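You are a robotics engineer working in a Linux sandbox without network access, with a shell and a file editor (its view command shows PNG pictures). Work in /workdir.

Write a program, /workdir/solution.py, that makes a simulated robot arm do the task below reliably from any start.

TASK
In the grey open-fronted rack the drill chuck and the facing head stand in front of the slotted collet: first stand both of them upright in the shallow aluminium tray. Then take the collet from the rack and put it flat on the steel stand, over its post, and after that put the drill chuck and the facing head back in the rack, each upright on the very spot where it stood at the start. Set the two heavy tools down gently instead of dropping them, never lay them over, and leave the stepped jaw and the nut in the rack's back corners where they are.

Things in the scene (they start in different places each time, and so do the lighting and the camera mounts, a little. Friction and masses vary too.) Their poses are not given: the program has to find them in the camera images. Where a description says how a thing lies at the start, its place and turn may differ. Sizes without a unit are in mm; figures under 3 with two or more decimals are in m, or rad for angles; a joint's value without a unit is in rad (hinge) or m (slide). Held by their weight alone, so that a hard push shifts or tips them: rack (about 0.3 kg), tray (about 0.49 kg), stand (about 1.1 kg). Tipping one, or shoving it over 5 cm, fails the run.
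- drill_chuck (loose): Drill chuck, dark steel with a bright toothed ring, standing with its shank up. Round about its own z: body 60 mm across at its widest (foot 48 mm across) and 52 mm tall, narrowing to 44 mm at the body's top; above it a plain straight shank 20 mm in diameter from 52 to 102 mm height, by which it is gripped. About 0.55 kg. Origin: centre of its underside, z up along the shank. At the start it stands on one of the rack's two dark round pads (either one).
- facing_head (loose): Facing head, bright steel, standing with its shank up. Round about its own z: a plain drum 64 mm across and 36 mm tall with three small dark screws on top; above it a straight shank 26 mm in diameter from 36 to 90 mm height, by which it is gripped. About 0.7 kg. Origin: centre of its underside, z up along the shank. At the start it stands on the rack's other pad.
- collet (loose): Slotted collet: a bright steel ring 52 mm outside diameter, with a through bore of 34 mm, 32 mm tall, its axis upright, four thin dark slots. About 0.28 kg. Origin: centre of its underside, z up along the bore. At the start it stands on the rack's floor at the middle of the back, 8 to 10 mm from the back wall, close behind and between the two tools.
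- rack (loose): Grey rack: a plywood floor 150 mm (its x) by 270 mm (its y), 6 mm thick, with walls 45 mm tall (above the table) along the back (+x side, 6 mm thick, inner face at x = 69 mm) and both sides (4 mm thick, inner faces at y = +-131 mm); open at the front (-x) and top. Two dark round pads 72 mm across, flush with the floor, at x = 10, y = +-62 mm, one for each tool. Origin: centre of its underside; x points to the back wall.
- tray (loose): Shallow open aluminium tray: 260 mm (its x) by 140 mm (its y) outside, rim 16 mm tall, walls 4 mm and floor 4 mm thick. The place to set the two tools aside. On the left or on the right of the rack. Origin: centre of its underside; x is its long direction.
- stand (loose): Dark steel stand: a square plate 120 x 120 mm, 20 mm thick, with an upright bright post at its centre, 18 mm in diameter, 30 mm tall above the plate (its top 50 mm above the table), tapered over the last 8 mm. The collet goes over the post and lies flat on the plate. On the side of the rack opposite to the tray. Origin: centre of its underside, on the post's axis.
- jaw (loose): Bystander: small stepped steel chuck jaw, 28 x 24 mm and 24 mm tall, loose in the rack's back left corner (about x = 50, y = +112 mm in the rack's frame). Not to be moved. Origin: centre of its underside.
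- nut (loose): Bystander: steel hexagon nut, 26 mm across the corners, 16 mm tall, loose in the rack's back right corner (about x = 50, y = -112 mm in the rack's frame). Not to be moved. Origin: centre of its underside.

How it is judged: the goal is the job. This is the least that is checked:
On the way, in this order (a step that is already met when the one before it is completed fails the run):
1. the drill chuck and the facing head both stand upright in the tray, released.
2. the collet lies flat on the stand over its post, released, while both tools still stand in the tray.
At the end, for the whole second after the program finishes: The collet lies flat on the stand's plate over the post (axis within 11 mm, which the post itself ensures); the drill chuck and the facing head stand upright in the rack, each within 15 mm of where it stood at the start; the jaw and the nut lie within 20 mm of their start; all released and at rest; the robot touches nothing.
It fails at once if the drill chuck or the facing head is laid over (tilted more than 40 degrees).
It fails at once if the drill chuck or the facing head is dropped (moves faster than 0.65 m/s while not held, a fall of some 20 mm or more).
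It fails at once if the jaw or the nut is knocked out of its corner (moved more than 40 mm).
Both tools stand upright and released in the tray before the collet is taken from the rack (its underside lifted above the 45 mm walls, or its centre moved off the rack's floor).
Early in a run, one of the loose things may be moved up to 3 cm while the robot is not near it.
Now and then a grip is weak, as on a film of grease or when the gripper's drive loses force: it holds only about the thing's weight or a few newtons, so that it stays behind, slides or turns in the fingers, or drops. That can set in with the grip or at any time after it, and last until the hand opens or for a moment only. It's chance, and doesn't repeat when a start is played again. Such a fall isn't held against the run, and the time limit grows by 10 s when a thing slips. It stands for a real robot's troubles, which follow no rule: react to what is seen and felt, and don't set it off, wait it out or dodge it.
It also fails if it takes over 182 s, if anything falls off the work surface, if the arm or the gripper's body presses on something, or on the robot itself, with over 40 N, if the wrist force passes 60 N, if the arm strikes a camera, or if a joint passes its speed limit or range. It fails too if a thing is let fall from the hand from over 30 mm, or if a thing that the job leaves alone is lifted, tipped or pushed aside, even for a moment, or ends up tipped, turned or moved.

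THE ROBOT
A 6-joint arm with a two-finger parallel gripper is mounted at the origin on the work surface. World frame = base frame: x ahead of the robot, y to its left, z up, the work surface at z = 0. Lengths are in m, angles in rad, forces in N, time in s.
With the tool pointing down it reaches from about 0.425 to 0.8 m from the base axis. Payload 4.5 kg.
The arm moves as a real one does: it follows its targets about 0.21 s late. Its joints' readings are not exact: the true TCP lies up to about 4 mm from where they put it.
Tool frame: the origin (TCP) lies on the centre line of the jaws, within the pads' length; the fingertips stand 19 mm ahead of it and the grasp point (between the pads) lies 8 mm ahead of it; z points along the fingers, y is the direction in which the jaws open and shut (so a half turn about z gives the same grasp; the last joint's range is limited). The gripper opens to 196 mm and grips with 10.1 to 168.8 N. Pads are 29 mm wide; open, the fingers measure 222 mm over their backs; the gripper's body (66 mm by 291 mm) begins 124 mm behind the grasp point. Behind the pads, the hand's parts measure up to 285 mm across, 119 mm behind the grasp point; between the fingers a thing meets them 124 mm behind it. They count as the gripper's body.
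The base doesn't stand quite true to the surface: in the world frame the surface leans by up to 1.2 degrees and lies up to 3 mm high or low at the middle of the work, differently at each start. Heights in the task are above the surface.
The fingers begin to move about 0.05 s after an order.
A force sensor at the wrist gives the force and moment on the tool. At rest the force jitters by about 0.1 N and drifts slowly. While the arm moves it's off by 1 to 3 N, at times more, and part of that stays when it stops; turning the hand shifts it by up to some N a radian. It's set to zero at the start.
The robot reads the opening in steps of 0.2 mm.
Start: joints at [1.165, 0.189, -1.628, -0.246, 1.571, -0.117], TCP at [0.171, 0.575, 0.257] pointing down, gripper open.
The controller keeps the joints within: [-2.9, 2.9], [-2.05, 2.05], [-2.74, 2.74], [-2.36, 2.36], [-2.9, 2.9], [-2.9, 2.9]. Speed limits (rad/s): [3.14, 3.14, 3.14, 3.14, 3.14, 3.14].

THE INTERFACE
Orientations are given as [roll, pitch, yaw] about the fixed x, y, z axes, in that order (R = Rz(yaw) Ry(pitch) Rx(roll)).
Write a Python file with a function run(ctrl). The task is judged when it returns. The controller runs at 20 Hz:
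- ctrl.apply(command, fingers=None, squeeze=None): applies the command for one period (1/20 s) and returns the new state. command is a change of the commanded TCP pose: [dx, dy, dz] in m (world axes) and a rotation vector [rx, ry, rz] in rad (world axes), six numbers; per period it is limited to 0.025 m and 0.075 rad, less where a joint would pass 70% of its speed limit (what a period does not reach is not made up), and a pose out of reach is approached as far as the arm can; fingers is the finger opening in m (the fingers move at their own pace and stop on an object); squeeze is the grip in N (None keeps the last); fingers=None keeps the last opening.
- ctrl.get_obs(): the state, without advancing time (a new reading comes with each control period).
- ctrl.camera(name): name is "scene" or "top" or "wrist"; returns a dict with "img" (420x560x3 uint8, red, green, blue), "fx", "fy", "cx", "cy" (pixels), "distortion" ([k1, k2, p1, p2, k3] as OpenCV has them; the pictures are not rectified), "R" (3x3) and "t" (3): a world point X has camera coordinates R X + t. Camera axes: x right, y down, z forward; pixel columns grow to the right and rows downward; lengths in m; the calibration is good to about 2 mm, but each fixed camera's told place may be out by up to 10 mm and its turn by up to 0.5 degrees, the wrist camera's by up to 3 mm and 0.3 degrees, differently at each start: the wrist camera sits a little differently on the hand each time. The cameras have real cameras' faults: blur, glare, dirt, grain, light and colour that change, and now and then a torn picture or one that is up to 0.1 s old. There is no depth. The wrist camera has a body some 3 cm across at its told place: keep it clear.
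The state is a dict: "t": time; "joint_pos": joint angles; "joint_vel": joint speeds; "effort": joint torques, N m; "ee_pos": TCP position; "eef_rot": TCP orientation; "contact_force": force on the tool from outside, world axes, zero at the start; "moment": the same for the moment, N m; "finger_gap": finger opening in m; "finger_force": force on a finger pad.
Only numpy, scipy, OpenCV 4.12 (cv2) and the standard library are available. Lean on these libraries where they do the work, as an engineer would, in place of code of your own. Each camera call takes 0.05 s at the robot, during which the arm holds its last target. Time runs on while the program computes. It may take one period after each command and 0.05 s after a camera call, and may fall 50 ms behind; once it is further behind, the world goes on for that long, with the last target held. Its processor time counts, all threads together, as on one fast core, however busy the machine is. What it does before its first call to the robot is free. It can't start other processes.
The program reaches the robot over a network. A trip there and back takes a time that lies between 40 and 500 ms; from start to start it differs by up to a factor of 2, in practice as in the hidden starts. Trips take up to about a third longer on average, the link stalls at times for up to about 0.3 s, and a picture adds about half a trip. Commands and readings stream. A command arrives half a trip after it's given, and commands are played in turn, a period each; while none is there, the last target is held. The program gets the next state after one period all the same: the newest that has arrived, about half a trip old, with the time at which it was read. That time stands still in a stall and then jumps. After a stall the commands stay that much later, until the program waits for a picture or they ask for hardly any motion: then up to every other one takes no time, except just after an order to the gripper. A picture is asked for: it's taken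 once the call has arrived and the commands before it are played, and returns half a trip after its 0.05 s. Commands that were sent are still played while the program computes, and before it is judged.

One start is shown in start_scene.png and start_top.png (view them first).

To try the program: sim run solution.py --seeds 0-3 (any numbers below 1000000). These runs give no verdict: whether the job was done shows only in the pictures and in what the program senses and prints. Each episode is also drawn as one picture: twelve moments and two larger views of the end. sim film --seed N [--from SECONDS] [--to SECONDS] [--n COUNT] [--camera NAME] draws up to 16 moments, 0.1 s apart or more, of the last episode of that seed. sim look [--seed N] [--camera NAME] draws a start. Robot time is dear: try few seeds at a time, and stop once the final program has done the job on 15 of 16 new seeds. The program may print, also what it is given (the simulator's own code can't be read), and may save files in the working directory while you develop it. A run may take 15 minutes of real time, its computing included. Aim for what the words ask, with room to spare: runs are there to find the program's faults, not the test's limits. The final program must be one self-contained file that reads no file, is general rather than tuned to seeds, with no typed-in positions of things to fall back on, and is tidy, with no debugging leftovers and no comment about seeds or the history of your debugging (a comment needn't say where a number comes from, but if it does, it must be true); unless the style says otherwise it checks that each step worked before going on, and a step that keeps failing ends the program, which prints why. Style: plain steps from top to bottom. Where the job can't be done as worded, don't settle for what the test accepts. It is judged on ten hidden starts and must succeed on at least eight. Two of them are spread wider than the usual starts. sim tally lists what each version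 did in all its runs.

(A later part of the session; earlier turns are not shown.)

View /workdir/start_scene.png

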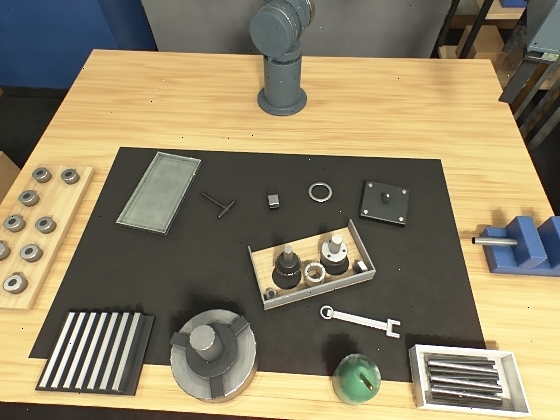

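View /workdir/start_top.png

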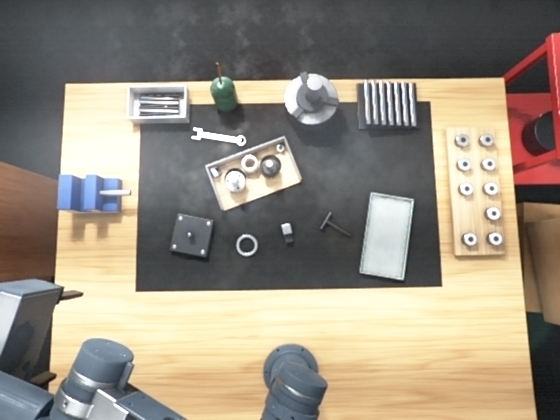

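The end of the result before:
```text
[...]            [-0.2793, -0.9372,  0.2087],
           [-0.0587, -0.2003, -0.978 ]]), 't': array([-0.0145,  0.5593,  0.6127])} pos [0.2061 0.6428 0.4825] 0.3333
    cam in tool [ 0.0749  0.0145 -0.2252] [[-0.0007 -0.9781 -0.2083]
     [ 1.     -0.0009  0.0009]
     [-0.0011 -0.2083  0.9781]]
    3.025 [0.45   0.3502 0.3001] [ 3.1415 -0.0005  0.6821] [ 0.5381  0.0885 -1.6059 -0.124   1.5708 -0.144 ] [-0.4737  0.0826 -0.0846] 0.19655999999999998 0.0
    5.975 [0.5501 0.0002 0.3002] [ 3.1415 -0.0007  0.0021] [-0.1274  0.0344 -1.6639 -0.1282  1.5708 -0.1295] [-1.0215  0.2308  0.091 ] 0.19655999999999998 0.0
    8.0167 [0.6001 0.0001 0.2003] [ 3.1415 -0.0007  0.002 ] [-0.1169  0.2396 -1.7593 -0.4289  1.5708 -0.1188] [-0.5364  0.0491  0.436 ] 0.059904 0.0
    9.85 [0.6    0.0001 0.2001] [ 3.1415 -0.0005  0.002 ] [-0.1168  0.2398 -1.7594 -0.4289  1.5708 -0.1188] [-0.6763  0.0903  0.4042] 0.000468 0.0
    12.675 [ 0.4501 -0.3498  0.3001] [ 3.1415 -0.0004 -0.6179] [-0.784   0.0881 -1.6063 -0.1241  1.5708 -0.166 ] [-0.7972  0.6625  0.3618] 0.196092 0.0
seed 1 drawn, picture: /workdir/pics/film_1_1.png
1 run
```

```bash
cd /workdir; python3 -c "
import pickle,cv2,numpy as np
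np.set_printoptions(precision=4,suppress=True,linewidth=150)
D,L=pickle.load(open('data/probe.pkl','rb'))
W=[d[1]['img'][...,::-1] for d in D if d[0]=='wrist']
cv2.imwrite('m.png',np.vstack([np.hstack(W[:3]),np.hstack(W[3:6])]))
for p,o in L[:58]: print(round(o['t'],3),p,o['ee_pos'],o['contact_force'],o['moment'])
for p,o in L[104:176:2]: print(round(o['t'],3),o['finger_gap'],o['finger_force'],o['contact_force'])
"
```

View /workdir/m.png

View /workdir/pics/film_1_1.png

```text
0.383 [0.1708 0.575  0.2573] [0.1708 0.5751 0.2574] [ 0.0072  0.0518 -0.0974] [-0.0078 -0.0041  0.0046]
0.433 [0.1711 0.5748 0.2574] [0.1708 0.5751 0.2574] [-0.0981 -0.0061 -0.1728] [-0.0008  0.0071  0.0046]
0.483 [0.1718 0.5742 0.2575] [0.1708 0.575  0.2574] [ 0.0142 -0.0674 -0.0509] [ 0.0006 -0.0045 -0.0105]
0.533 [0.1732 0.5731 0.2577] [0.1708 0.5751 0.2575] [-0.1988  0.1737 -0.1036] [-0.0051 -0.0005  0.0002]
0.575 [0.1753 0.5714 0.258 ] [0.1708 0.5751 0.2575] [-0.2905  0.152   0.0754] [0.0178 0.0404 0.0032]
0.625 [0.1782 0.5691 0.2585] [0.1711 0.575  0.2578] [-0.2942  0.3612 -0.4101] [ 0.0147  0.0486 -0.0014]
0.683 [0.1821 0.5659 0.2591] [0.1719 0.5746 0.2583] [-0.312   0.8376 -0.157 ] [0.0562 0.0508 0.007 ]
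0.733 [0.187  0.562  0.2598] [0.1732 0.5738 0.2586] [-0.9703  0.8129 -0.7826] [0.0452 0.072  0.0097]
0.783 [0.1928 0.5573 0.2607] [0.175  0.5723 0.2588] [-0.7679  0.9895 -0.4914] [0.0733 0.0863 0.0117]
0.833 [0.1997 0.5518 0.2618] [0.1775 0.5702 0.2591] [-1.2457  0.9302 -0.0373] [0.0721 0.0951 0.0127]
0.883 [0.2075 0.5454 0.263 ] [0.1809 0.5675 0.2594] [-1.2624  0.9993 -0.2881] [0.0769 0.1075 0.0183]
0.933 [0.2163 0.5383 0.2643] [0.1851 0.564  0.26  ] [-1.6443  1.0785 -0.5307] [0.0735 0.1083 0.0191]
0.983 [0.226  0.5306 0.2658] [0.1903 0.5599 0.2607] [-0.6945  0.6538 -0.081 ] [0.0771 0.1079 0.0121]
1.033 [0.2365 0.5221 0.2674] [0.1964 0.555  0.2616] [-1.5727  0.2558  0.8359] [0.0795 0.1061 0.0153]
1.075 [0.2476 0.5131 0.2691] [0.2022 0.5504 0.2624] [-1.7371  1.3484  0.1955] [0.0711 0.0959 0.0157]
1.125 [0.2594 0.5036 0.2709] [0.21   0.5442 0.2636] [-1.3342  0.8184 -0.4988] [0.0769 0.0982 0.01  ]
1.183 [0.2717 0.4937 0.2728] [0.2203 0.5361 0.2652] [-1.9999  0.6686 -0.6912] [0.0704 0.1004 0.0212]
1.233 [0.2844 0.4835 0.2747] [0.23   0.5285 0.2667] [-1.2013  1.204  -0.1702] [0.0622 0.0893 0.0034]
1.283 [0.2973 0.4731 0.2767] [0.2403 0.5203 0.2683] [-0.4239  1.22    0.3246] [0.0535 0.0821 0.009 ]
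1.333 [0.3104 0.4625 0.2787] [0.2514 0.5115 0.27  ] [0.1852 0.5374 0.6189] [0.055  0.0658 0.0009]
1.383 [0.3235 0.452  0.2807] [0.263  0.5023 0.2718] [0.4823 1.1736 0.5768] [0.0451 0.0564 0.0063]
1.433 [0.3364 0.4416 0.2826] [0.2752 0.4927 0.2736] [ 1.6673  1.6997 -1.5365] [0.0196 0.0571 0.0128]
1.475 [0.3491 0.4313 0.2846] [0.2855 0.4844 0.2752] [0.2679 1.3307 0.2055] [ 0.0216  0.0344 -0.0045]
1.533 [0.3614 0.4214 0.2865] [0.3002 0.4727 0.2775] [-0.836   0.9329  0.2491] [ 0.0159  0.0173 -0.004 ]
1.583 [0.3732 0.4119 0.2883] [0.3128 0.4623 0.2791] [-0.619   1.2533 -1.0428] [-0.0019  0.0024  0.0047]
1.633 [0.3843 0.4029 0.29  ] [0.3253 0.4519 0.2806] [-0.9658  0.8932 -1.2939] [-0.0229  0.0071  0.0027]
1.683 [0.3948 0.3945 0.2916] [0.3378 0.4417 0.2823] [-0.5073  0.0272 -0.1744] [-0.0307 -0.0205  0.0032]
1.733 [0.4045 0.3867 0.293 ] [0.35   0.4318 0.2842] [-0.1478  0.3555 -0.6395] [-0.0358 -0.0329  0.0049]
1.783 [0.4133 0.3796 0.2944] [0.3619 0.4222 0.286 ] [-0.5935  0.5069  0.5759] [-0.0156 -0.0676 -0.0043]
1.833 [0.4211 0.3733 0.2956] [0.3731 0.4129 0.2881] [0.4054 0.1185 1.2662] [-0.0491 -0.0651 -0.0003]
1.883 [0.428  0.3678 0.2966] [0.3839 0.4041 0.2903] [-0.2852  0.3878  1.7705] [-0.0651 -0.0703 -0.0055]
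1.933 [0.4338 0.363  0.2975] [0.394  0.3959 0.2921] [ 1.6677  0.1343 -0.0636] [-0.0623 -0.0748  0.0035]
1.983 [0.4387 0.3591 0.2983] [0.4033 0.3882 0.2936] [ 0.0308 -0.5825  0.5339] [-0.0743 -0.0891 -0.0018]
2.033 [0.4426 0.356  0.2989] [0.4117 0.3812 0.2949] [ 0.4869 -0.088   0.0805] [-0.072  -0.0865  0.0044]
2.075 [0.4455 0.3536 0.2993] [0.418  0.376  0.2959] [ 1.2253 -0.4343 -0.0229] [-0.0777 -0.0835 -0.0064]
2.133 [0.4476 0.3519 0.2996] [0.4258 0.3695 0.2971] [-0.5259  0.3995 -0.1318] [-0.0891 -0.0933 -0.0006]
2.183 [0.449  0.3508 0.2998] [0.4315 0.3648 0.298 ] [ 1.1081 -0.0975 -0.2129] [-0.0881 -0.0909 -0.0005]
2.233 [0.4497 0.3503 0.3   ] [0.4363 0.361  0.2986] [ 1.8396 -0.3264 -0.2261] [-0.0711 -0.0888 -0.0047]
2.283 [0.45 0.35 0.3 ] [0.4402 0.3579 0.2991] [ 1.0657 -0.3014  0.6568] [-0.0694 -0.0833 -0.0031]
2.325 [0.45 0.35 0.3 ] [0.4427 0.3558 0.2994] [ 0.4824 -0.4893  0.2939] [-0.0635 -0.0816 -0.0102]
2.383 [0.45 0.35 0.3 ] [0.4454 0.3537 0.2996] [ 0.4323 -0.1218  0.215 ] [-0.059  -0.0561  0.008 ]
2.433 [0.45 0.35 0.3 ] [0.447  0.3525 0.2998] [-0.2327 -0.6032  0.0491] [-0.0384 -0.0411  0.0017]
2.483 [0.45 0.35 0.3 ] [0.448  0.3516 0.2999] [ 0.0583 -0.005  -0.3096] [-0.0211 -0.0341  0.0047]
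2.525 [0.45 0.35 0.3 ] [0.4486 0.3512 0.3   ] [-0.3034  0.2001  0.0858] [-0.0211 -0.0238  0.0072]
2.583 [0.45 0.35 0.3 ] [0.4492 0.3508 0.3   ] [-0.3049  0.2656 -0.0583] [-0.0127 -0.0058  0.0051]
2.625 [0.45 0.35 0.3 ] [0.4494 0.3506 0.3001] [-0.375   0.2685 -0.0813] [-0.0024 -0.007   0.0012]
2.683 [0.45 0.35 0.3 ] [0.4496 0.3504 0.3001] [-0.2904  0.0256 -0.0413] [ 0.0008 -0.0016 -0.    ]
2.733 [0.45 0.35 0.3 ] [0.4497 0.3504 0.3001] [-0.6063  0.192  -0.1648] [-0.0019  0.0091  0.0118]
2.775 [0.45 0.35 0.3 ] [0.4498 0.3503 0.3001] [-0.569   0.1721 -0.0582] [0.0036 0.0009 0.0079]
2.833 [0.45 0.35 0.3 ] [0.4499 0.3502 0.3001] [-0.4436  0.3502 -0.2662] [-0.0009  0.0059  0.008 ]
2.883 [0.45 0.35 0.3 ] [0.4499 0.3502 0.3001] [-0.6946  0.2982 -0.0878] [ 0.0058 -0.0003  0.0109]
2.933 [0.45 0.35 0.3 ] [0.4499 0.3502 0.3001] [-0.644   0.2039 -0.0843] [0.002  0.0046 0.0048]
2.975 [0.45 0.35 0.3 ] [0.45   0.3502 0.3001] [-0.7474  0.2351 -0.2618] [0.0118 0.0086 0.0022]
3.025 [0.45 0.35 0.3 ] [0.45   0.3502 0.3001] [-0.4737  0.0826 -0.0846] [0.0101 0.0166 0.0044]
3.325 [0.45   0.3499 0.3   ] [0.45   0.3501 0.3002] [-0.5679  0.2761 -0.0705] [0.0073 0.0133 0.0014]
3.375 [0.4501 0.3496 0.3   ] [0.4501 0.3501 0.3002] [-0.6553  0.3258 -0.1229] [0.0069 0.0129 0.013 ]
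3.425 [0.4504 0.3487 0.3   ] [0.45   0.3501 0.3001] [-0.533   0.4101 -0.1475] [0.0145 0.0107 0.0108]
3.475 [0.4509 0.347  0.3   ] [0.4501 0.3501 0.3001] [-0.4631  0.3197 -0.1521] [0.0219 0.0233 0.0111]
5.817 0.19655999999999998 0.0 [-0.8471  0.1674 -0.0164]
5.925 0.19655999999999998 0.0 [-0.9557  0.2104 -0.0526]
6.375 0.19655999999999998 0.0 [-1.0219  0.311   0.149 ]
6.475 0.190476 0.0 [-0.8081  0.2574  0.1617]
6.575 0.170586 0.0 [-1.5946  0.4925  0.1242]
6.675 0.14882399999999998 0.0 [-1.4128 -0.0331  1.3464]
6.775 0.12659399999999998 0.0 [-1.7063  0.2693  0.9514]
6.875 0.104364 0.0 [-0.574   0.0533  1.0706]
6.975 0.082134 0.0 [-1.6725  0.6608  0.9209]
7.075 0.063882 0.0 [-0.7149  0.3886  0.9968]
7.175 0.060372 0.0 [-1.0962  0.6251 -0.8778]
7.275 0.060138 0.0 [ 0.0664 -0.7646 -1.3465]
7.367 0.059904 0.0 [-0.6864 -0.2588 -0.6296]
7.467 0.059904 0.0 [-0.2686 -0.1413 -0.2453]
7.575 0.059904 0.0 [-0.7671  0.092  -0.072 ]
7.675 0.059904 0.0 [-0.5315 -0.0813  0.012 ]
7.767 0.059904 0.0 [-0.579   0.053   0.3083]
7.875 0.059904 0.0 [-0.4917  0.1174  0.1295]
7.975 0.059904 0.0 [-0.4212  0.0316  0.2162]
8.2 0.059904 0.0 [-0.4319  0.1605  0.2163]
8.3 0.05382 0.0 [-0.4833  0.0239  0.3252]
8.4 0.034164 0.0 [-0.3902  0.0282  0.324 ]
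8.5 0.012168 0.0 [-0.3215  0.069   0.3508]
8.6 0.0014039999999999999 0.0 [-0.5991  0.1537  0.2492]
8.7 0.000468 0.0 [-0.6282  0.0751  0.3704]
8.8 0.000468 0.0 [-0.6611  0.0518  0.1854]
8.9 0.000468 0.0 [-0.5095  0.0927  0.4892]
9.0 0.000468 0.0 [-0.532  -0.0002  0.4685]
9.1 0.000468 0.0 [-0.6443  0.1033  0.3032]
9.2 0.000468 0.0 [-0.5813  0.1038  0.2474]
9.3 0.000468 0.0 [-0.5247  0.0569  0.4148]
9.4 0.000468 0.0 [-0.5133  0.0089  0.2809]
9.5 0.000468 0.0 [-0.5478  0.1317  0.2884]
9.6 0.000468 0.0 [-0.457   0.0513  0.3822]
9.7 0.000468 0.0 [-0.6166  0.0622  0.3704]
9.8 0.000468 0.0 [-0.6544  0.0335  0.4009]
```

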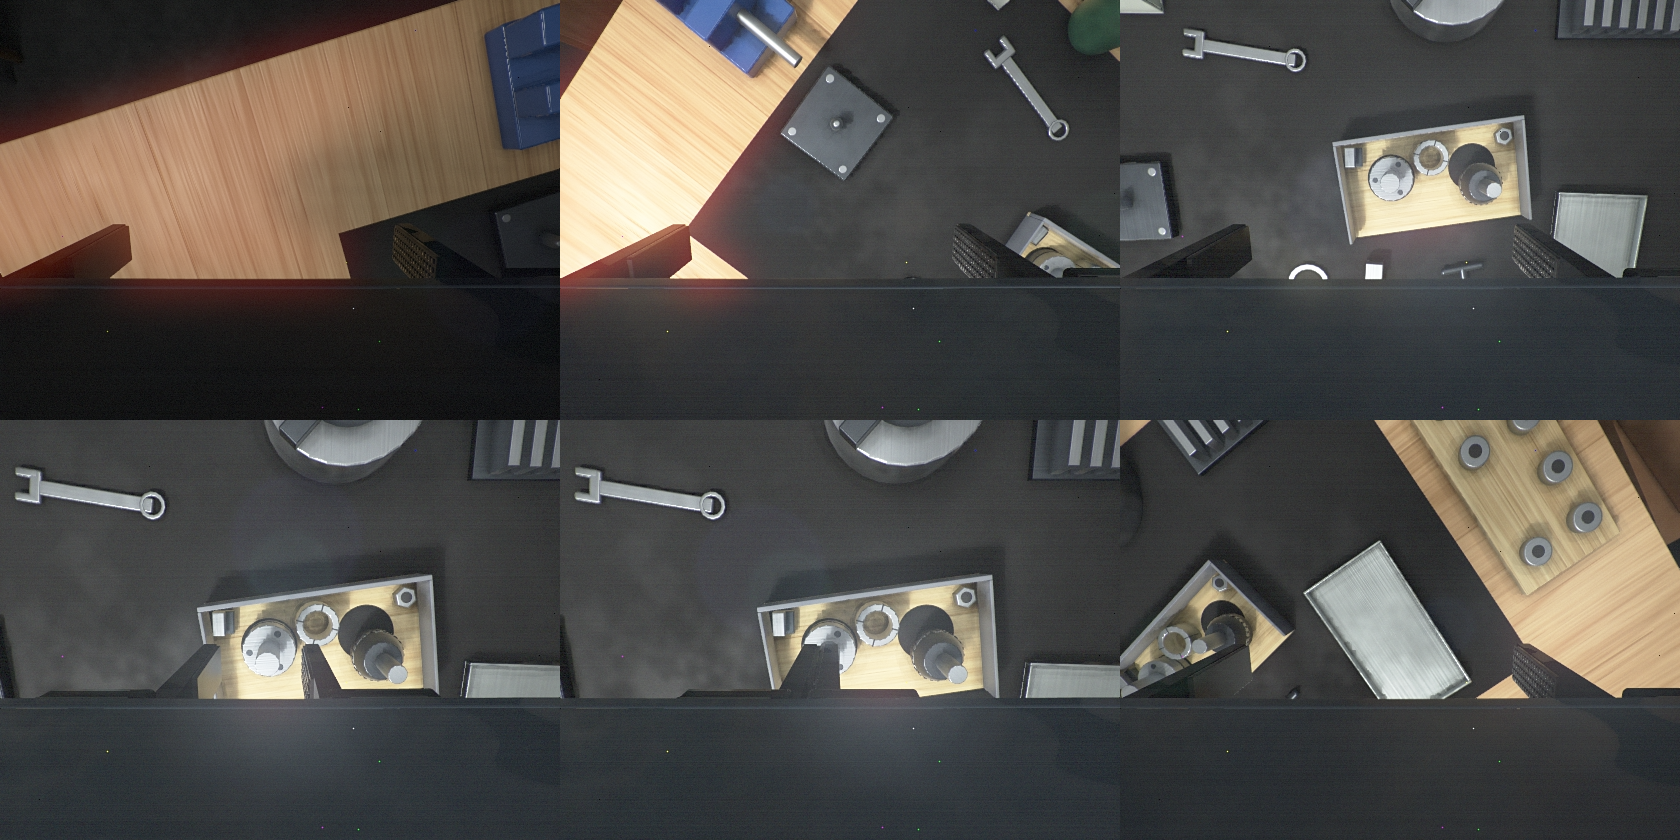

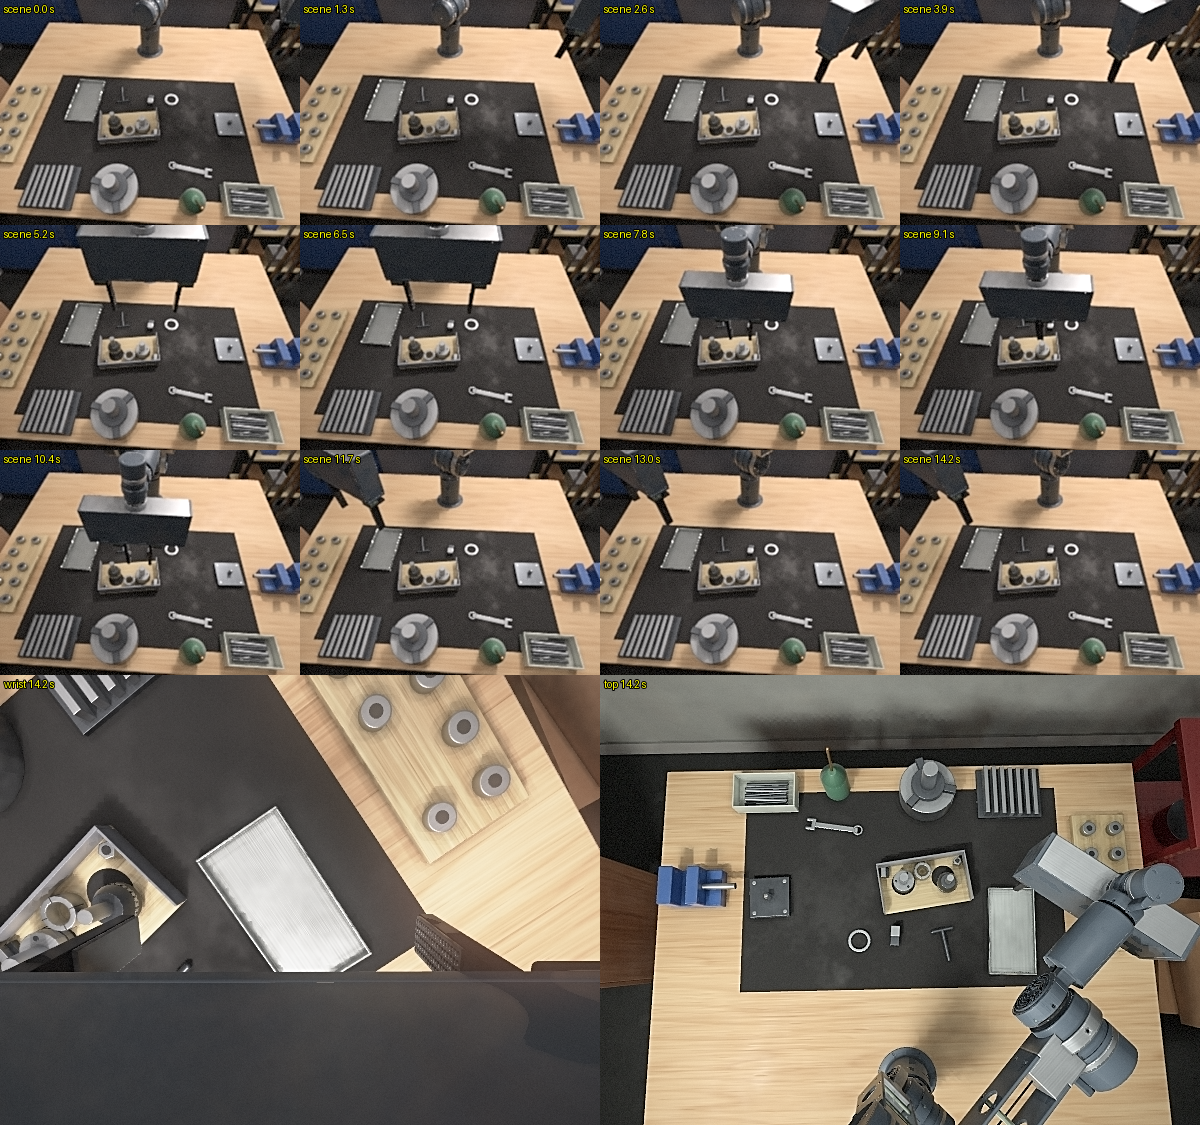

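```bash
cd /workdir; python3 -c "
import pickle,cv2,numpy as np
from scipy.spatial.transform import Rotation as Ro
np.set_printoptions(precision=4,suppress=True,linewidth=150)
D,L=pickle.load(open('data/probe.pkl','rb'))
for n,c,o in D:
  if n=='wrist':
    R=Ro.from_euler('xyz',o['eef_rot']); print(R.inv().apply(-c['R'].T@c['t']-o['ee_pos']), (R.inv()*Ro.from_matrix(c['R'].T)).as_rotvec())
W=[d[1]['img'][...,::-1] for d in D if d[0]=='wrist']
T=[d[1]['img'][...,::-1] for d in D if d[0]=='top']
z=lambda a,f:cv2.resize(a,None,fx=f,fy=f,interpolation=cv2.INTER_CUBIC)
cv2.imwrite('m.png',np.vstack([z(W[3][140:290,180:460],5),np.hstack([z(W[1][50:190,210:350],5),z(W[5][110:250,180:320],5)])]))
cv2.imwrite('m2.png',np.hstack([T[0],cv2.absdiff(T[0],T[-1])]))
"
```

View /workdir/m.png

```text
[ 0.0749  0.0145 -0.2251] [-0.1656 -0.164   1.5653]
[ 0.0749  0.0145 -0.2251] [-0.1656 -0.1641  1.5652]
[ 0.0749  0.0145 -0.2251] [-0.1656 -0.1641  1.5652]
[ 0.0749  0.0145 -0.2251] [-0.1656 -0.164   1.5653]
[ 0.0749  0.0145 -0.2251] [-0.1656 -0.1641  1.5653]
[ 0.0749  0.0145 -0.2251] [-0.1656 -0.1641  1.5653]
```

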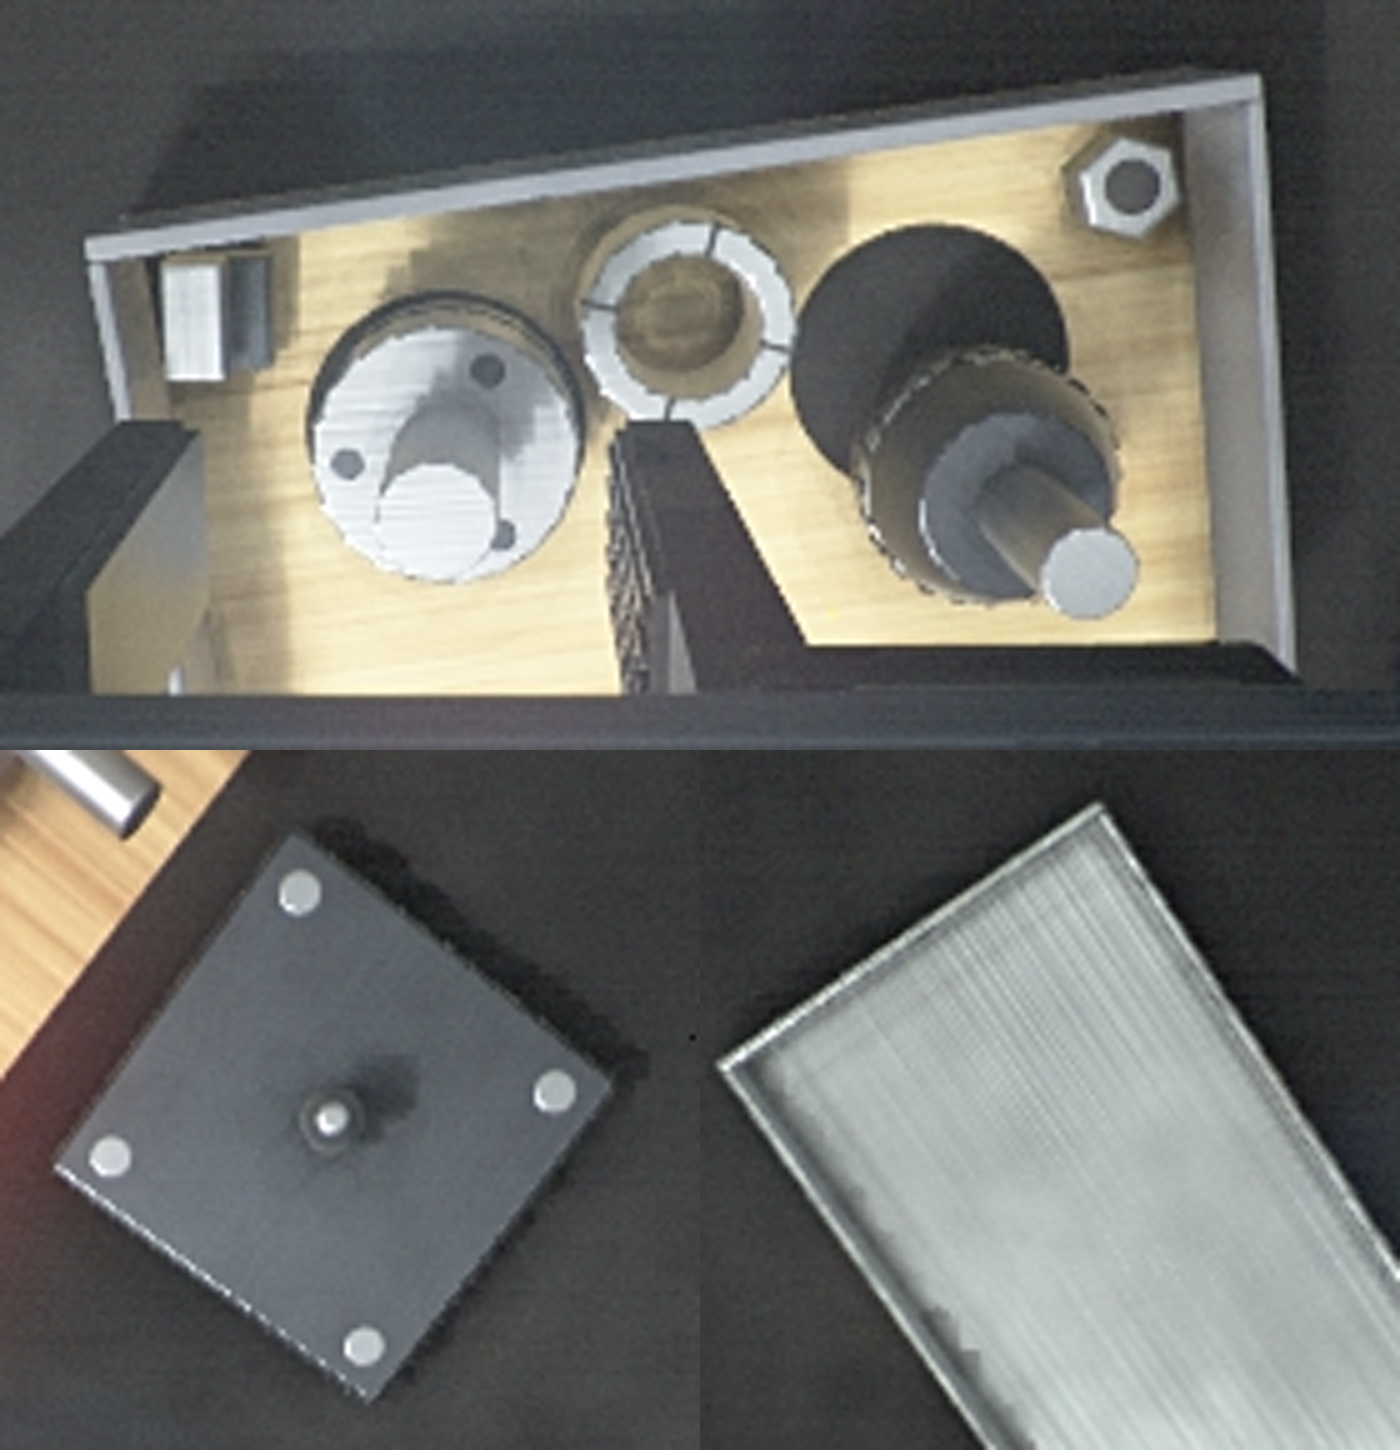

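```bash
cd /workdir; mkdir -p data/look; for s in $(seq 100 147); do for c in top scene; do f=$(sim look --seed $s --camera $c | sed 's/picture: //'); mv $f data/look/${c}_$s.png; done; done; ls data/look | wc -l
cat > dev/vision.py <<'E'
import cv2
import numpy as np
from scipy import ndimage, optimize

# ---------------------------------------------------------------- models
RACK_FLOOR, TRAY_FLOOR, PLATE_TOP = 0.006, 0.004, 0.020


def circle(radius, x=0.0, y=0.0, n=32):
    """Points (x, y, outward normal's angle) on a circle."""
    a = np.arange(n) * 2 * np.pi / n
    return np.c_[x + radius * np.cos(a), y + radius * np.sin(a), a]


def box(hx, hy, sides=(0, 1, 2, 3), n=12):
    """Points (x, y, outward normal's angle) on a rectangle's +x, +y, -x, -y sides."""
    s, one = np.linspace(-0.92, 0.92, n), np.ones(n)
    lines = [(one, s), (s, one), (-one, s), (s, -one)]
    return np.vstack([np.c_[hx * lines[k][0], hy * lines[k][1], one * k * np.pi / 2] for k in sides])


# A model is a list of (height above the origin, cue, weight, points); see View.cues.
MODELS = {
    "rack": [(0.045, "step", 3, box(0.075, 0.135, (0, 1, 3))),
             (0.006, "step", 1, box(0.075, 0.135, (2,))),
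             (0.006, "warm", 2, box(0.045, 0.112, (1, 2, 3), 6)),
             (0.006, "step", -1, np.vstack([circle(0.036, 0.010, y, 12) for y in (-0.062, 0.062)]))],
    "tray": [(0.016, "step", 4, box(0.130, 0.070)),
             (0.016, "warm", -1, box(0.100, 0.045, n=4)),
             (0.016, "busy", -1, box(0.070, 0.020, n=4))],
    "stand": [(0.020, "edge", 1, box(0.060, 0.060, n=8)),
              (0.020, "step", 2, np.vstack([circle(0.006, x, y, 8)
                                            for x in (-0.048, 0.048) for y in (-0.048, 0.048)]))],
    "drill chuck": [(0.102, "step", 2, circle(0.010)),
                    (0.052, "edge", 1, circle(0.022)),
                    (0.025, "edge", 1, circle(0.030)),
                    (0.052, "light", -1, circle(0.018, n=12))],
    "facing head": [(0.090, "edge", 1, circle(0.013)),
                    (0.036, "step", 2, circle(0.032)),
                    (0.036, "light", 1, circle(0.026, n=12)),
                    (0.090, "light", 0.5, circle(0.006, n=6))],
    "collet": [(0.032, "step", 2, circle(0.026)),
               (0.032, "step", -2, circle(0.017)),
               (0.032, "light", 0.5, circle(0.0215, n=12))],
}


def turn(angle):
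    c, s = np.cos(angle), np.sin(angle)
    return np.array([[c, -s], [s, c]])


class View:
    """One picture with its calibration."""

    def __init__(self, shot, last_row=None):
        self.img = shot["img"].astype(np.float32)
        self.shot, self.R, self.t = shot, np.array(shot["R"]), np.array(shot["t"])
        self.last_row = last_row or self.img.shape[0] - 1
        self.eye = -self.R.T @ self.t

    def plan(self, xs, ys, z):
        """The picture laid on the plane at height z (rows: y, columns: x), and where it is valid."""
        s = self.shot
        K = np.array([[s["fx"], 0, s["cx"]], [0, s["fy"], s["cy"]], [0, 0, 1]])
        cell = xs[1] - xs[0]
        grid_to_ray = np.c_[cell * self.R[:, :2], self.R @ [xs[0], ys[0], z] + self.t]
        u, v = cv2.initUndistortRectifyMap(K, np.array(s["distortion"]), np.linalg.inv(grid_to_ray),
                                           np.eye(3), (len(xs), len(ys)), cv2.CV_32FC1)
        valid = (u > 1) & (u < self.img.shape[1] - 2) & (v > 1) & (v < self.last_row - 1)
        return cv2.remap(self.img, u, v, cv2.INTER_LINEAR, borderMode=cv2.BORDER_REPLICATE), valid

    def cues(self, xs, ys, z):
        plan, valid = self.plan(xs, ys, z)
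        plan = cv2.GaussianBlur(plan, (0, 0), 0.7)
        grad = cv2.Sobel(plan, -1, 1, 0, scale=1 / 8) + 1j * cv2.Sobel(plan, -1, 0, 1, scale=1 / 8)
        power = np.mean(np.abs(grad) ** 2, axis=2)
        seen = valid if valid.any() else ~valid
        noise = max(1.5, 2.0 * np.sqrt(np.median(power[seen]))) ** 2
        red, blue = plan[..., 0], plan[..., 2]
        dark, bright = np.percentile(blue[seen], (5, 98))
        warm = (red - blue) / (red + blue + 30)
        cues = {"step": -grad[..., 2] / np.sqrt(np.abs(grad[..., 2]) ** 2 + 2 * noise),
                "edge": np.mean(grad ** 2, axis=2) / (power + noise),
                "busy": power / (power + 2 * noise),
                "light": np.clip(2 * (blue - dark) / (bright - dark + 1) - 1, -1, 1),
                "warm": np.clip((warm - np.percentile(warm[seen], 30)) / 0.12, 0, 1)}
        return {name: (cue * valid).astype(np.complex64) for name, cue in cues.items()}


HARMONIC = {"step": 1, "edge": 2}


class Matcher:
    """Scores the poses of one model, standing at height z, in a window of one view."""

    def __init__(self, view, name, centre, half, z, cell):
        self.model, self.cell = MODELS[name], cell
        self.pad = int(max(np.hypot(p[:, 0], p[:, 1]).max() for *_, p in self.model) / cell) + 2
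        n = np.ceil(np.broadcast_to(half, 2) / cell).astype(int) + self.pad
        xs, ys = (centre[k] + cell * np.arange(-n[k], n[k] + 1) for k in (0, 1))
        self.corner = np.array([xs[0], ys[0]])
        self.xy = np.stack(np.meshgrid(xs[self.pad:-self.pad], ys[self.pad:-self.pad]), axis=-1)
        self.cues = {h: view.cues(xs, ys, z + h) for h in {layer[0] for layer in self.model}}
        self.total = sum(abs(layer[2]) for layer in self.model)

    def layers(self, yaw):
        for height, cue, weight, points in self.model:
            gain = np.exp(-1j * HARMONIC.get(cue, 0) * (points[:, 2] + yaw)) * weight / len(points) / self.total
            yield self.cues[height][cue], points[:, :2] @ turn(yaw).T / self.cell, gain.astype(np.complex64)

    def score_map(self, yaw):
        rows, cols = self.xy.shape[:2]
        score = np.zeros((rows, cols), np.complex64)
        for cue, offsets, gains in self.layers(yaw):
            for (i, j), gain in zip(np.rint(offsets).astype(int) + self.pad, gains):
                score += gain * cue[j:j + rows, i:i + cols]
        return score.real

    def score(self, xy, yaw):
        at = (xy - self.corner) / self.cell
        return sum((gains * ndimage.map_coordinates(cue, (at + offsets).T[::-1], order=1)).real.sum()
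                   for cue, offsets, gains in self.layers(yaw))
E
cat > dev/t_coarse.py <<'E'
import sys,pickle,time; sys.path.insert(0,'dev')
from vision import *
cv2.setNumThreads(1)
D,L=pickle.load(open('data/probe.pkl','rb'))
cam={n:c for n,c,o in D[:2]}
def proj(c,P): return cv2.projectPoints(np.array(P,float),cv2.Rodrigues(c['R'])[0],c['t'],np.array([[c['fx'],0,c['cx']],[0,c['fy'],c['cy']],[0,0,1]]),c['distortion'])[0][:,0]
Y={'rack':np.radians(np.arange(-88,90,4)),'tray':np.radians(np.arange(-88,90,4)),'stand':np.radians(np.arange(-45,45,5))}
def one(s):
  out=[];txt=f'{s}'
  for cn in('top','scene'):
    im=cv2.imread(f'data/look/{cn}_{s}.png'); c=dict(cam[cn],img=im[...,::-1].copy()); v=View(c)
    for n in Y:
        t=time.process_time()
        m=Matcher(v,n,(.55,0),(.27,.58),0,.003 if n=='stand' else .004)
        S=np.array([m.score_map(y) for y in Y[n]]); k,j,i=np.unravel_index(S.argmax(),S.shape)
        xy=m.xy[j,i]; M=S.max(0); sec=M[np.linalg.norm(m.xy-xy,axis=2)>.1].max()
        txt+=f' | {n} {xy[0]:.2f},{xy[1]:+.2f},{np.degrees(Y[n][k]):+3.0f} {S.max():.2f}/{sec:.2f}'
        for h,cu,w,p in MODELS[n][:2]:
            for u in proj(c,np.c_[p[:,:2]@turn(Y[n][k]).T+xy,np.full(len(p),h)]): cv2.circle(im,tuple(int(round(a)) for a in u),1,{'rack':(0,0,255),'tray':(255,0,0),'stand':(0,255,0)}[n],-1)
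    out.append(im[90:330,80:500])
  return txt+f' {time.process_time()-t:.2f}',out
from multiprocessing import Pool
R=Pool(4).map(one,range(100,148))
for r in R: print(r[0])
for k in(0,1): cv2.imwrite(f'm{k}.png',np.vstack([np.hstack([R[a*6+b][1][k] for b in range(6)]) for a in range(8)]))
E
python3 dev/t_coarse.py
```

```text
96
100 | rack 0.66,-0.04,-12 0.88/0.60 | tray 0.41,+0.31, +8 0.63/0.31 | stand 0.56,-0.30,-10 0.79/0.47 | rack 0.68,-0.06,-12 0.74/0.53 | tray 0.45,+0.28, +8 0.49/0.27 | stand 0.67,-0.15,-10 0.48/0.41 0.06
101 | rack 0.56,+0.07, -4 0.75/0.61 | tray 0.44,-0.24, -4 0.60/0.27 | stand 0.51,+0.33,+10 0.85/0.49 | rack 0.57,+0.08, -8 0.63/0.57 | tray 0.42,-0.19, -8 0.45/0.37 | stand 0.79,-0.35, -5 0.52/0.50 0.06
102 | rack 0.55,+0.11, -4 0.91/0.61 | tray 0.49,-0.30, +0 0.57/0.28 | stand 0.41,+0.32,-10 0.77/0.49 | rack 0.56,+0.08, -4 0.68/0.57 | tray 0.49,-0.31, +0 0.53/0.29 | stand 0.42,+0.29,-10 0.54/0.51 0.06
103 | rack 0.55,+0.11, +4 0.84/0.68 | tray 0.45,+0.39, +4 0.60/0.32 | stand 0.42,-0.38,+15 0.83/0.54 | rack 0.55,+0.08, +4 0.74/0.50 | tray 0.47,+0.36, +0 0.65/0.24 | stand 0.40,-0.37,+10 0.54/0.50 0.06
104 | rack 0.62,-0.01, -4 0.81/0.65 | tray 0.51,+0.34, -4 0.63/0.28 | stand 0.44,-0.31, +0 0.90/0.50 | rack 0.59,-0.02, -8 0.85/0.58 | tray 0.50,+0.32, -8 0.65/0.37 | stand 0.40,-0.30, +0 0.71/0.55 0.06
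105 | rack 0.62,+0.11, -8 0.64/0.63 | tray 0.38,-0.42, +0 0.62/0.38 | stand 0.40,+0.38,+10 0.91/0.48 | rack 0.63,+0.13,-12 0.64/0.61 | tray 0.63,+0.13,+80 0.29/0.29 | stand 0.44,+0.39,+10 0.58/0.48 0.06
106 | rack 0.62,-0.03, -4 0.91/0.67 | tray 0.49,+0.32, -8 0.65/0.30 | stand 0.52,-0.40,-25 0.81/0.49 | rack 0.61,-0.03, -8 0.84/0.56 | tray 0.50,+0.33,-12 0.63/0.31 | stand 0.49,-0.38,-25 0.66/0.50 0.06
107 | rack 0.57,-0.00, +0 0.91/0.62 | tray 0.40,-0.35,+12 0.54/0.25 | stand 0.45,+0.26,-15 0.78/0.49 | rack 0.55,-0.01, -4 0.77/0.54 | tray 0.35,-0.34, +8 0.44/0.26 | stand 0.44,+0.26,-20 0.78/0.48 0.06
108 | rack 0.59,-0.08, -8 0.76/0.58 | tray 0.41,-0.35, +4 0.62/0.30 | stand 0.37,+0.31, +0 0.94/0.50 | rack 0.61,-0.06,-12 0.83/0.54 | tray 0.41,-0.30, +0 0.63/0.37 | stand 0.42,+0.33, -5 0.69/0.60 0.06
109 | rack 0.64,-0.01, -4 0.86/0.59 | tray 0.61,+0.35, -4 0.60/0.29 | stand 0.55,-0.36, +0 0.81/0.52 | rack 0.62,-0.01, -8 0.68/0.54 | tray 0.61,+0.32, -8 0.56/0.33 | stand 0.52,-0.33, -5 0.65/0.59 0.06
110 | rack 0.61,+0.04,-12 0.89/0.59 | tray 0.58,+0.35, +4 0.65/0.30 | stand 0.44,-0.32,-15 0.90/0.50 | rack 0.63,+0.06,-12 0.79/0.54 | tray 0.60,+0.36, +4 0.64/0.39 | stand 0.46,-0.29,-15 0.69/0.50 0.06
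111 | rack 0.53,+0.02,+20 0.90/0.69 | tray 0.41,+0.29,+12 0.63/0.25 | stand 0.43,-0.26,+10 0.75/0.52 | rack 0.54,+0.02,+16 0.69/0.52 | tray 0.45,+0.30, +4 0.61/0.25 | stand 0.42,-0.23, +5 0.65/0.56 0.06
112 | rack 0.66,+0.01,-20 0.84/0.64 | tray 0.55,+0.40, -8 0.61/0.29 | stand 0.48,-0.37,+15 0.82/0.45 | rack 0.63,+0.02,-24 0.68/0.50 | tray 0.55,+0.40,-12 0.63/0.39 | stand 0.42,-0.33,+10 0.63/0.60 0.06
113 | rack 0.56,+0.02, +4 0.87/0.61 | tray 0.49,-0.30, -8 0.65/0.26 | stand 0.51,+0.34, +5 0.84/0.55 | rack 0.59,+0.04, +0 0.54/0.53 | tray 0.49,-0.26,-16 0.38/0.35 | stand 0.59,-0.00,+10 0.50/0.48 0.06
114 | rack 0.47,-0.55,+88 0.61/0.60 | tray 0.46,+0.30, +0 0.61/0.27 | stand 0.42,-0.31,-30 0.91/0.51 | rack 0.53,-0.03,+24 0.72/0.54 | tray 0.46,+0.29, -4 0.62/0.25 | stand 0.51,-0.00,+20 0.55/0.49 0.06
115 | rack 0.55,-0.08, -4 0.63/0.56 | tray 0.38,-0.39, -4 0.59/0.23 | stand 0.46,+0.33,-20 0.81/0.44 | rack 0.55,-0.07, -4 0.67/0.60 | tray 0.39,-0.35, -4 0.50/0.34 | stand 0.54,-0.11, -5 0.57/0.55 0.06
116 | rack 0.50,+0.05,+20 0.71/0.60 | tray 0.43,-0.42, +0 0.59/0.25 | stand 0.42,+0.41,-20 0.86/0.45 | rack 0.50,+0.04,+12 0.78/0.48 | tray 0.40,-0.40, -4 0.53/0.24 | stand 0.46,+0.38,-25 0.68/0.51 0.06
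117 | rack 0.55,+0.01, +8 0.75/0.59 | tray 0.42,-0.35, -4 0.61/0.29 | stand 0.41,+0.27,-10 0.87/0.47 | rack 0.57,+0.02, +4 0.82/0.50 | tray 0.44,-0.32, -8 0.63/0.29 | stand 0.45,+0.28,-15 0.66/0.51 0.06
118 | rack 0.62,+0.05,-12 0.78/0.61 | tray 0.59,-0.41, +8 0.63/0.29 | stand 0.50,+0.28,+20 0.80/0.47 | rack 0.62,+0.07,-20 0.71/0.43 | tray 0.51,-0.36, +4 0.64/0.48 | stand 0.53,+0.31,+10 0.83/0.57 0.06
119 | rack 0.49,-0.07,-32 0.74/0.58 | tray 0.40,-0.34, -4 0.62/0.32 | stand 0.45,+0.44, -5 0.81/0.43 | rack 0.49,-0.02,-40 0.65/0.52 | tray 0.37,-0.28, -8 0.63/0.38 | stand 0.48,+0.48,-10 0.76/0.58 0.06
120 | rack 0.60,-0.07,-20 0.86/0.61 | tray 0.55,+0.27, -4 0.64/0.33 | stand 0.43,-0.30, +0 0.68/0.47 | rack 0.59,-0.07,-20 0.85/0.58 | tray 0.55,+0.27, -4 0.64/0.33 | stand 0.42,-0.29, -5 0.75/0.53 0.06
121 | rack 0.51,-0.08,-16 0.90/0.67 | tray 0.35,-0.36, -4 0.63/0.24 | stand 0.48,+0.43,+10 0.78/0.52 | rack 0.53,-0.08,-20 0.76/0.55 | tray 0.33,-0.32, -8 0.58/0.34 | stand 0.82,-0.35, -5 0.57/0.56 0.06
122 | rack 0.63,-0.04, +0 0.85/0.60 | tray 0.57,+0.42, -8 0.60/0.30 | stand 0.52,-0.34,+10 0.74/0.48 | rack 0.63,-0.02, -8 0.79/0.49 | tray 0.61,+0.42,-16 0.49/0.40 | stand 0.48,-0.31, +5 0.60/0.55 0.06
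123 | rack 0.65,-0.05,-16 0.84/0.61 | tray 0.39,-0.28, -8 0.62/0.25 | stand 0.59,+0.33,-15 0.85/0.44 | rack 0.66,-0.06,-16 0.79/0.54 | tray 0.43,-0.28, -4 0.42/0.36 | stand 0.66,-0.01,-20 0.57/0.55 0.06
124 | rack 0.59,+0.09,+16 0.83/0.63 | tray 0.43,+0.38, +0 0.64/0.28 | stand 0.43,-0.33,-20 0.92/0.47 | rack 0.60,+0.12,+12 0.79/0.53 | tray 0.45,+0.42, +0 0.64/0.29 | stand 0.43,-0.27,-25 0.62/0.50 0.06
125 | rack 0.56,+0.12,-20 0.81/0.63 | tray 0.48,-0.37, +8 0.63/0.25 | stand 0.37,+0.27,+15 0.88/0.50 | rack 0.57,+0.14,-24 0.80/0.51 | tray 0.46,-0.32, +4 0.57/0.29 | stand 0.40,+0.30,+10 0.73/0.52 0.06
126 | rack 0.59,+0.05,+20 0.77/0.59 | tray 0.41,+0.34, +8 0.61/0.38 | stand 0.50,-0.40,-25 0.85/0.43 | rack 0.57,+0.06,+16 0.71/0.51 | tray 0.40,+0.36, +4 0.58/0.40 | stand 0.44,-0.38,-25 0.80/0.52 0.06
127 | rack 0.56,+0.00, +4 0.80/0.59 | tray 0.41,+0.41, +4 0.63/0.26 | stand 0.43,-0.22,-20 0.85/0.50 | rack 0.60,-0.00, +4 0.63/0.60 | tray 0.45,+0.38, +4 0.44/0.32 | stand 0.58,+0.06,+10 0.52/0.47 0.06
128 | rack 0.55,+0.13,+32 0.88/0.68 | tray 0.48,+0.44, +8 0.63/0.28 | stand 0.45,-0.36,-10 0.85/0.43 | rack 0.53,+0.14,+28 0.78/0.46 | tray 0.48,+0.44, +4 0.56/0.25 | stand 0.40,-0.33,-10 0.54/0.50 0.06
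129 | rack 0.62,-0.12, -4 0.91/0.60 | tray 0.47,-0.42, -4 0.57/0.28 | stand 0.38,+0.43,+25 0.83/0.53 | rack 0.63,-0.10, -8 0.74/0.53 | tray 0.47,-0.38, -8 0.55/0.28 | stand 0.44,+0.43,+25 0.55/0.51 0.06
130 | rack 0.51,+0.03,+16 0.88/0.65 | tray 0.48,+0.38, -4 0.59/0.27 | stand 0.42,-0.27,+15 0.77/0.52 | rack 0.54,+0.02,+16 0.83/0.51 | tray 0.52,+0.36, -4 0.60/0.28 | stand 0.43,-0.27,+10 0.57/0.53 0.06
131 | rack 0.60,+0.04,-24 0.92/0.58 | tray 0.53,+0.30, +0 0.65/0.25 | stand 0.52,-0.37,+10 0.93/0.51 | rack 0.60,+0.04,-20 0.61/0.54 | tray 0.51,+0.29, +4 0.51/0.31 | stand 0.54,-0.34,+10 0.47/0.44 0.06
132 | rack 0.54,+0.13,+40 0.90/0.63 | tray 0.44,+0.39, +8 0.64/0.27 | stand 0.45,-0.38,+25 0.82/0.55 | rack 0.55,+0.12,+36 0.82/0.52 | tray 0.47,+0.38, +8 0.58/0.22 | stand 0.43,-0.36,+25 0.72/0.52 0.06
133 | rack 0.58,-0.05, +4 0.86/0.64 | tray 0.53,-0.40, +8 0.57/0.23 | stand 0.41,+0.39,+10 0.84/0.53 | rack 0.61,-0.02, +0 0.79/0.47 | tray 0.54,-0.36, +4 0.47/0.27 | stand 0.48,+0.43, +5 0.65/0.54 0.06
134 | rack 0.53,-0.03, -4 0.77/0.59 | tray 0.45,+0.43, +4 0.60/0.28 | stand 0.47,-0.34,-10 0.80/0.44 | rack 0.55,-0.05, -8 0.71/0.54 | tray 0.48,+0.38, +0 0.55/0.27 | stand 0.82,-0.33, +0 0.47/0.47 0.06
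135 | rack 0.61,-0.01, -8 0.88/0.67 | tray 0.53,+0.26, +0 0.64/0.33 | stand 0.38,-0.19,-20 0.87/0.51 | rack 0.63,-0.02, -4 0.72/0.56 | tray 0.54,+0.24, +0 0.60/0.33 | stand 0.42,-0.19,-15 0.58/0.50 0.06
136 | rack 0.67,-0.03,+12 0.79/0.71 | tray 0.37,-0.28, -8 0.58/0.22 | stand 0.59,+0.37,-20 0.92/0.43 | rack 0.65,-0.03, +8 0.77/0.53 | tray 0.37,-0.24,-12 0.50/0.28 | stand 0.60,+0.36,-25 0.70/0.51 0.07
137 | rack 0.56,-0.05,-16 0.88/0.64 | tray 0.51,+0.38, -4 0.63/0.24 | stand 0.38,-0.28,+15 0.77/0.41 | rack 0.55,-0.02,-20 0.72/0.51 | tray 0.51,+0.40, -8 0.62/0.35 | stand 0.53,-0.06,-10 0.51/0.50 0.06
138 | rack 0.61,+0.04,-12 0.89/0.64 | tray 0.49,-0.28, -8 0.64/0.27 | stand 0.57,+0.40,-15 0.82/0.50 | rack 0.61,+0.02,-12 0.70/0.57 | tray 0.49,-0.27, -8 0.54/0.28 | stand 0.58,+0.37,-15 0.58/0.46 0.06
139 | rack 0.50,-0.08,-12 0.86/0.61 | tray 0.44,-0.34, -8 0.64/0.25 | stand 0.49,+0.39,-25 0.85/0.48 | rack 0.49,-0.08,-12 0.71/0.63 | tray 0.42,-0.32,-12 0.63/0.29 | stand 0.49,+0.38,-25 0.58/0.55 0.06
140 | rack 0.53,+0.04,+16 0.78/0.59 | tray 0.45,+0.48, -8 0.59/0.24 | stand 0.35,-0.36,+10 0.86/0.46 | rack 0.53,+0.03,+16 0.73/0.49 | tray 0.47,+0.45, -8 0.62/0.39 | stand 0.36,-0.37,+10 0.68/0.53 0.06
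141 | rack 0.52,+0.12,+16 0.78/0.60 | tray 0.45,-0.31, -8 0.63/0.26 | stand 0.38,+0.41, -5 0.88/0.48 | rack 0.53,+0.12,+12 0.80/0.52 | tray 0.44,-0.28, -8 0.63/0.28 | stand 0.41,+0.42,-10 0.81/0.49 0.06
142 | rack 0.51,-0.14,+20 0.65/0.58 | tray 0.47,+0.39, -4 0.59/0.25 | stand 0.37,-0.28,+15 0.85/0.48 | rack 0.53,-0.13,+24 0.64/0.55 | tray 0.48,+0.36, -8 0.53/0.26 | stand 0.50,-0.07,+20 0.53/0.43 0.06
143 | rack 0.57,+0.01,+20 0.81/0.63 | tray 0.49,-0.36, -8 0.59/0.28 | stand 0.40,+0.30,+15 0.84/0.48 | rack 0.55,+0.04,+16 0.83/0.54 | tray 0.45,-0.32,-12 0.59/0.30 | stand 0.40,+0.32,+10 0.72/0.52 0.06
144 | rack 0.63,-0.02, -4 0.92/0.65 | tray 0.37,-0.28, +8 0.62/0.25 | stand 0.43,+0.22, +0 0.72/0.51 | rack 0.65,-0.04, -8 0.72/0.53 | tray 0.39,-0.29, +8 0.55/0.32 | stand 0.46,+0.19, +0 0.68/0.48 0.06
145 | rack 0.56,-0.05, -4 0.88/0.63 | tray 0.40,-0.38, +8 0.63/0.25 | stand 0.38,+0.25, -5 0.81/0.47 | rack 0.57,-0.04, -8 0.84/0.51 | tray 0.39,-0.33, +0 0.65/0.29 | stand 0.44,+0.26,-10 0.68/0.56 0.06
146 | rack 0.59,-0.10, -8 0.82/0.63 | tray 0.53,-0.36, +4 0.64/0.27 | stand 0.55,+0.24,-10 0.91/0.49 | rack 0.58,-0.09, -8 0.60/0.38 | tray 0.52,-0.35, +4 0.62/0.41 | stand 0.55,+0.24,-10 0.71/0.44 0.06
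147 | rack 0.58,-0.06, +4 0.87/0.59 | tray 0.51,+0.24, +4 0.66/0.30 | stand 0.42,-0.35,-20 0.79/0.55 | rack 0.62,-0.06, +4 0.84/0.54 | tray 0.56,+0.24, +4 0.65/0.28 | stand 0.45,-0.35,-25 0.70/0.51 0.06
```

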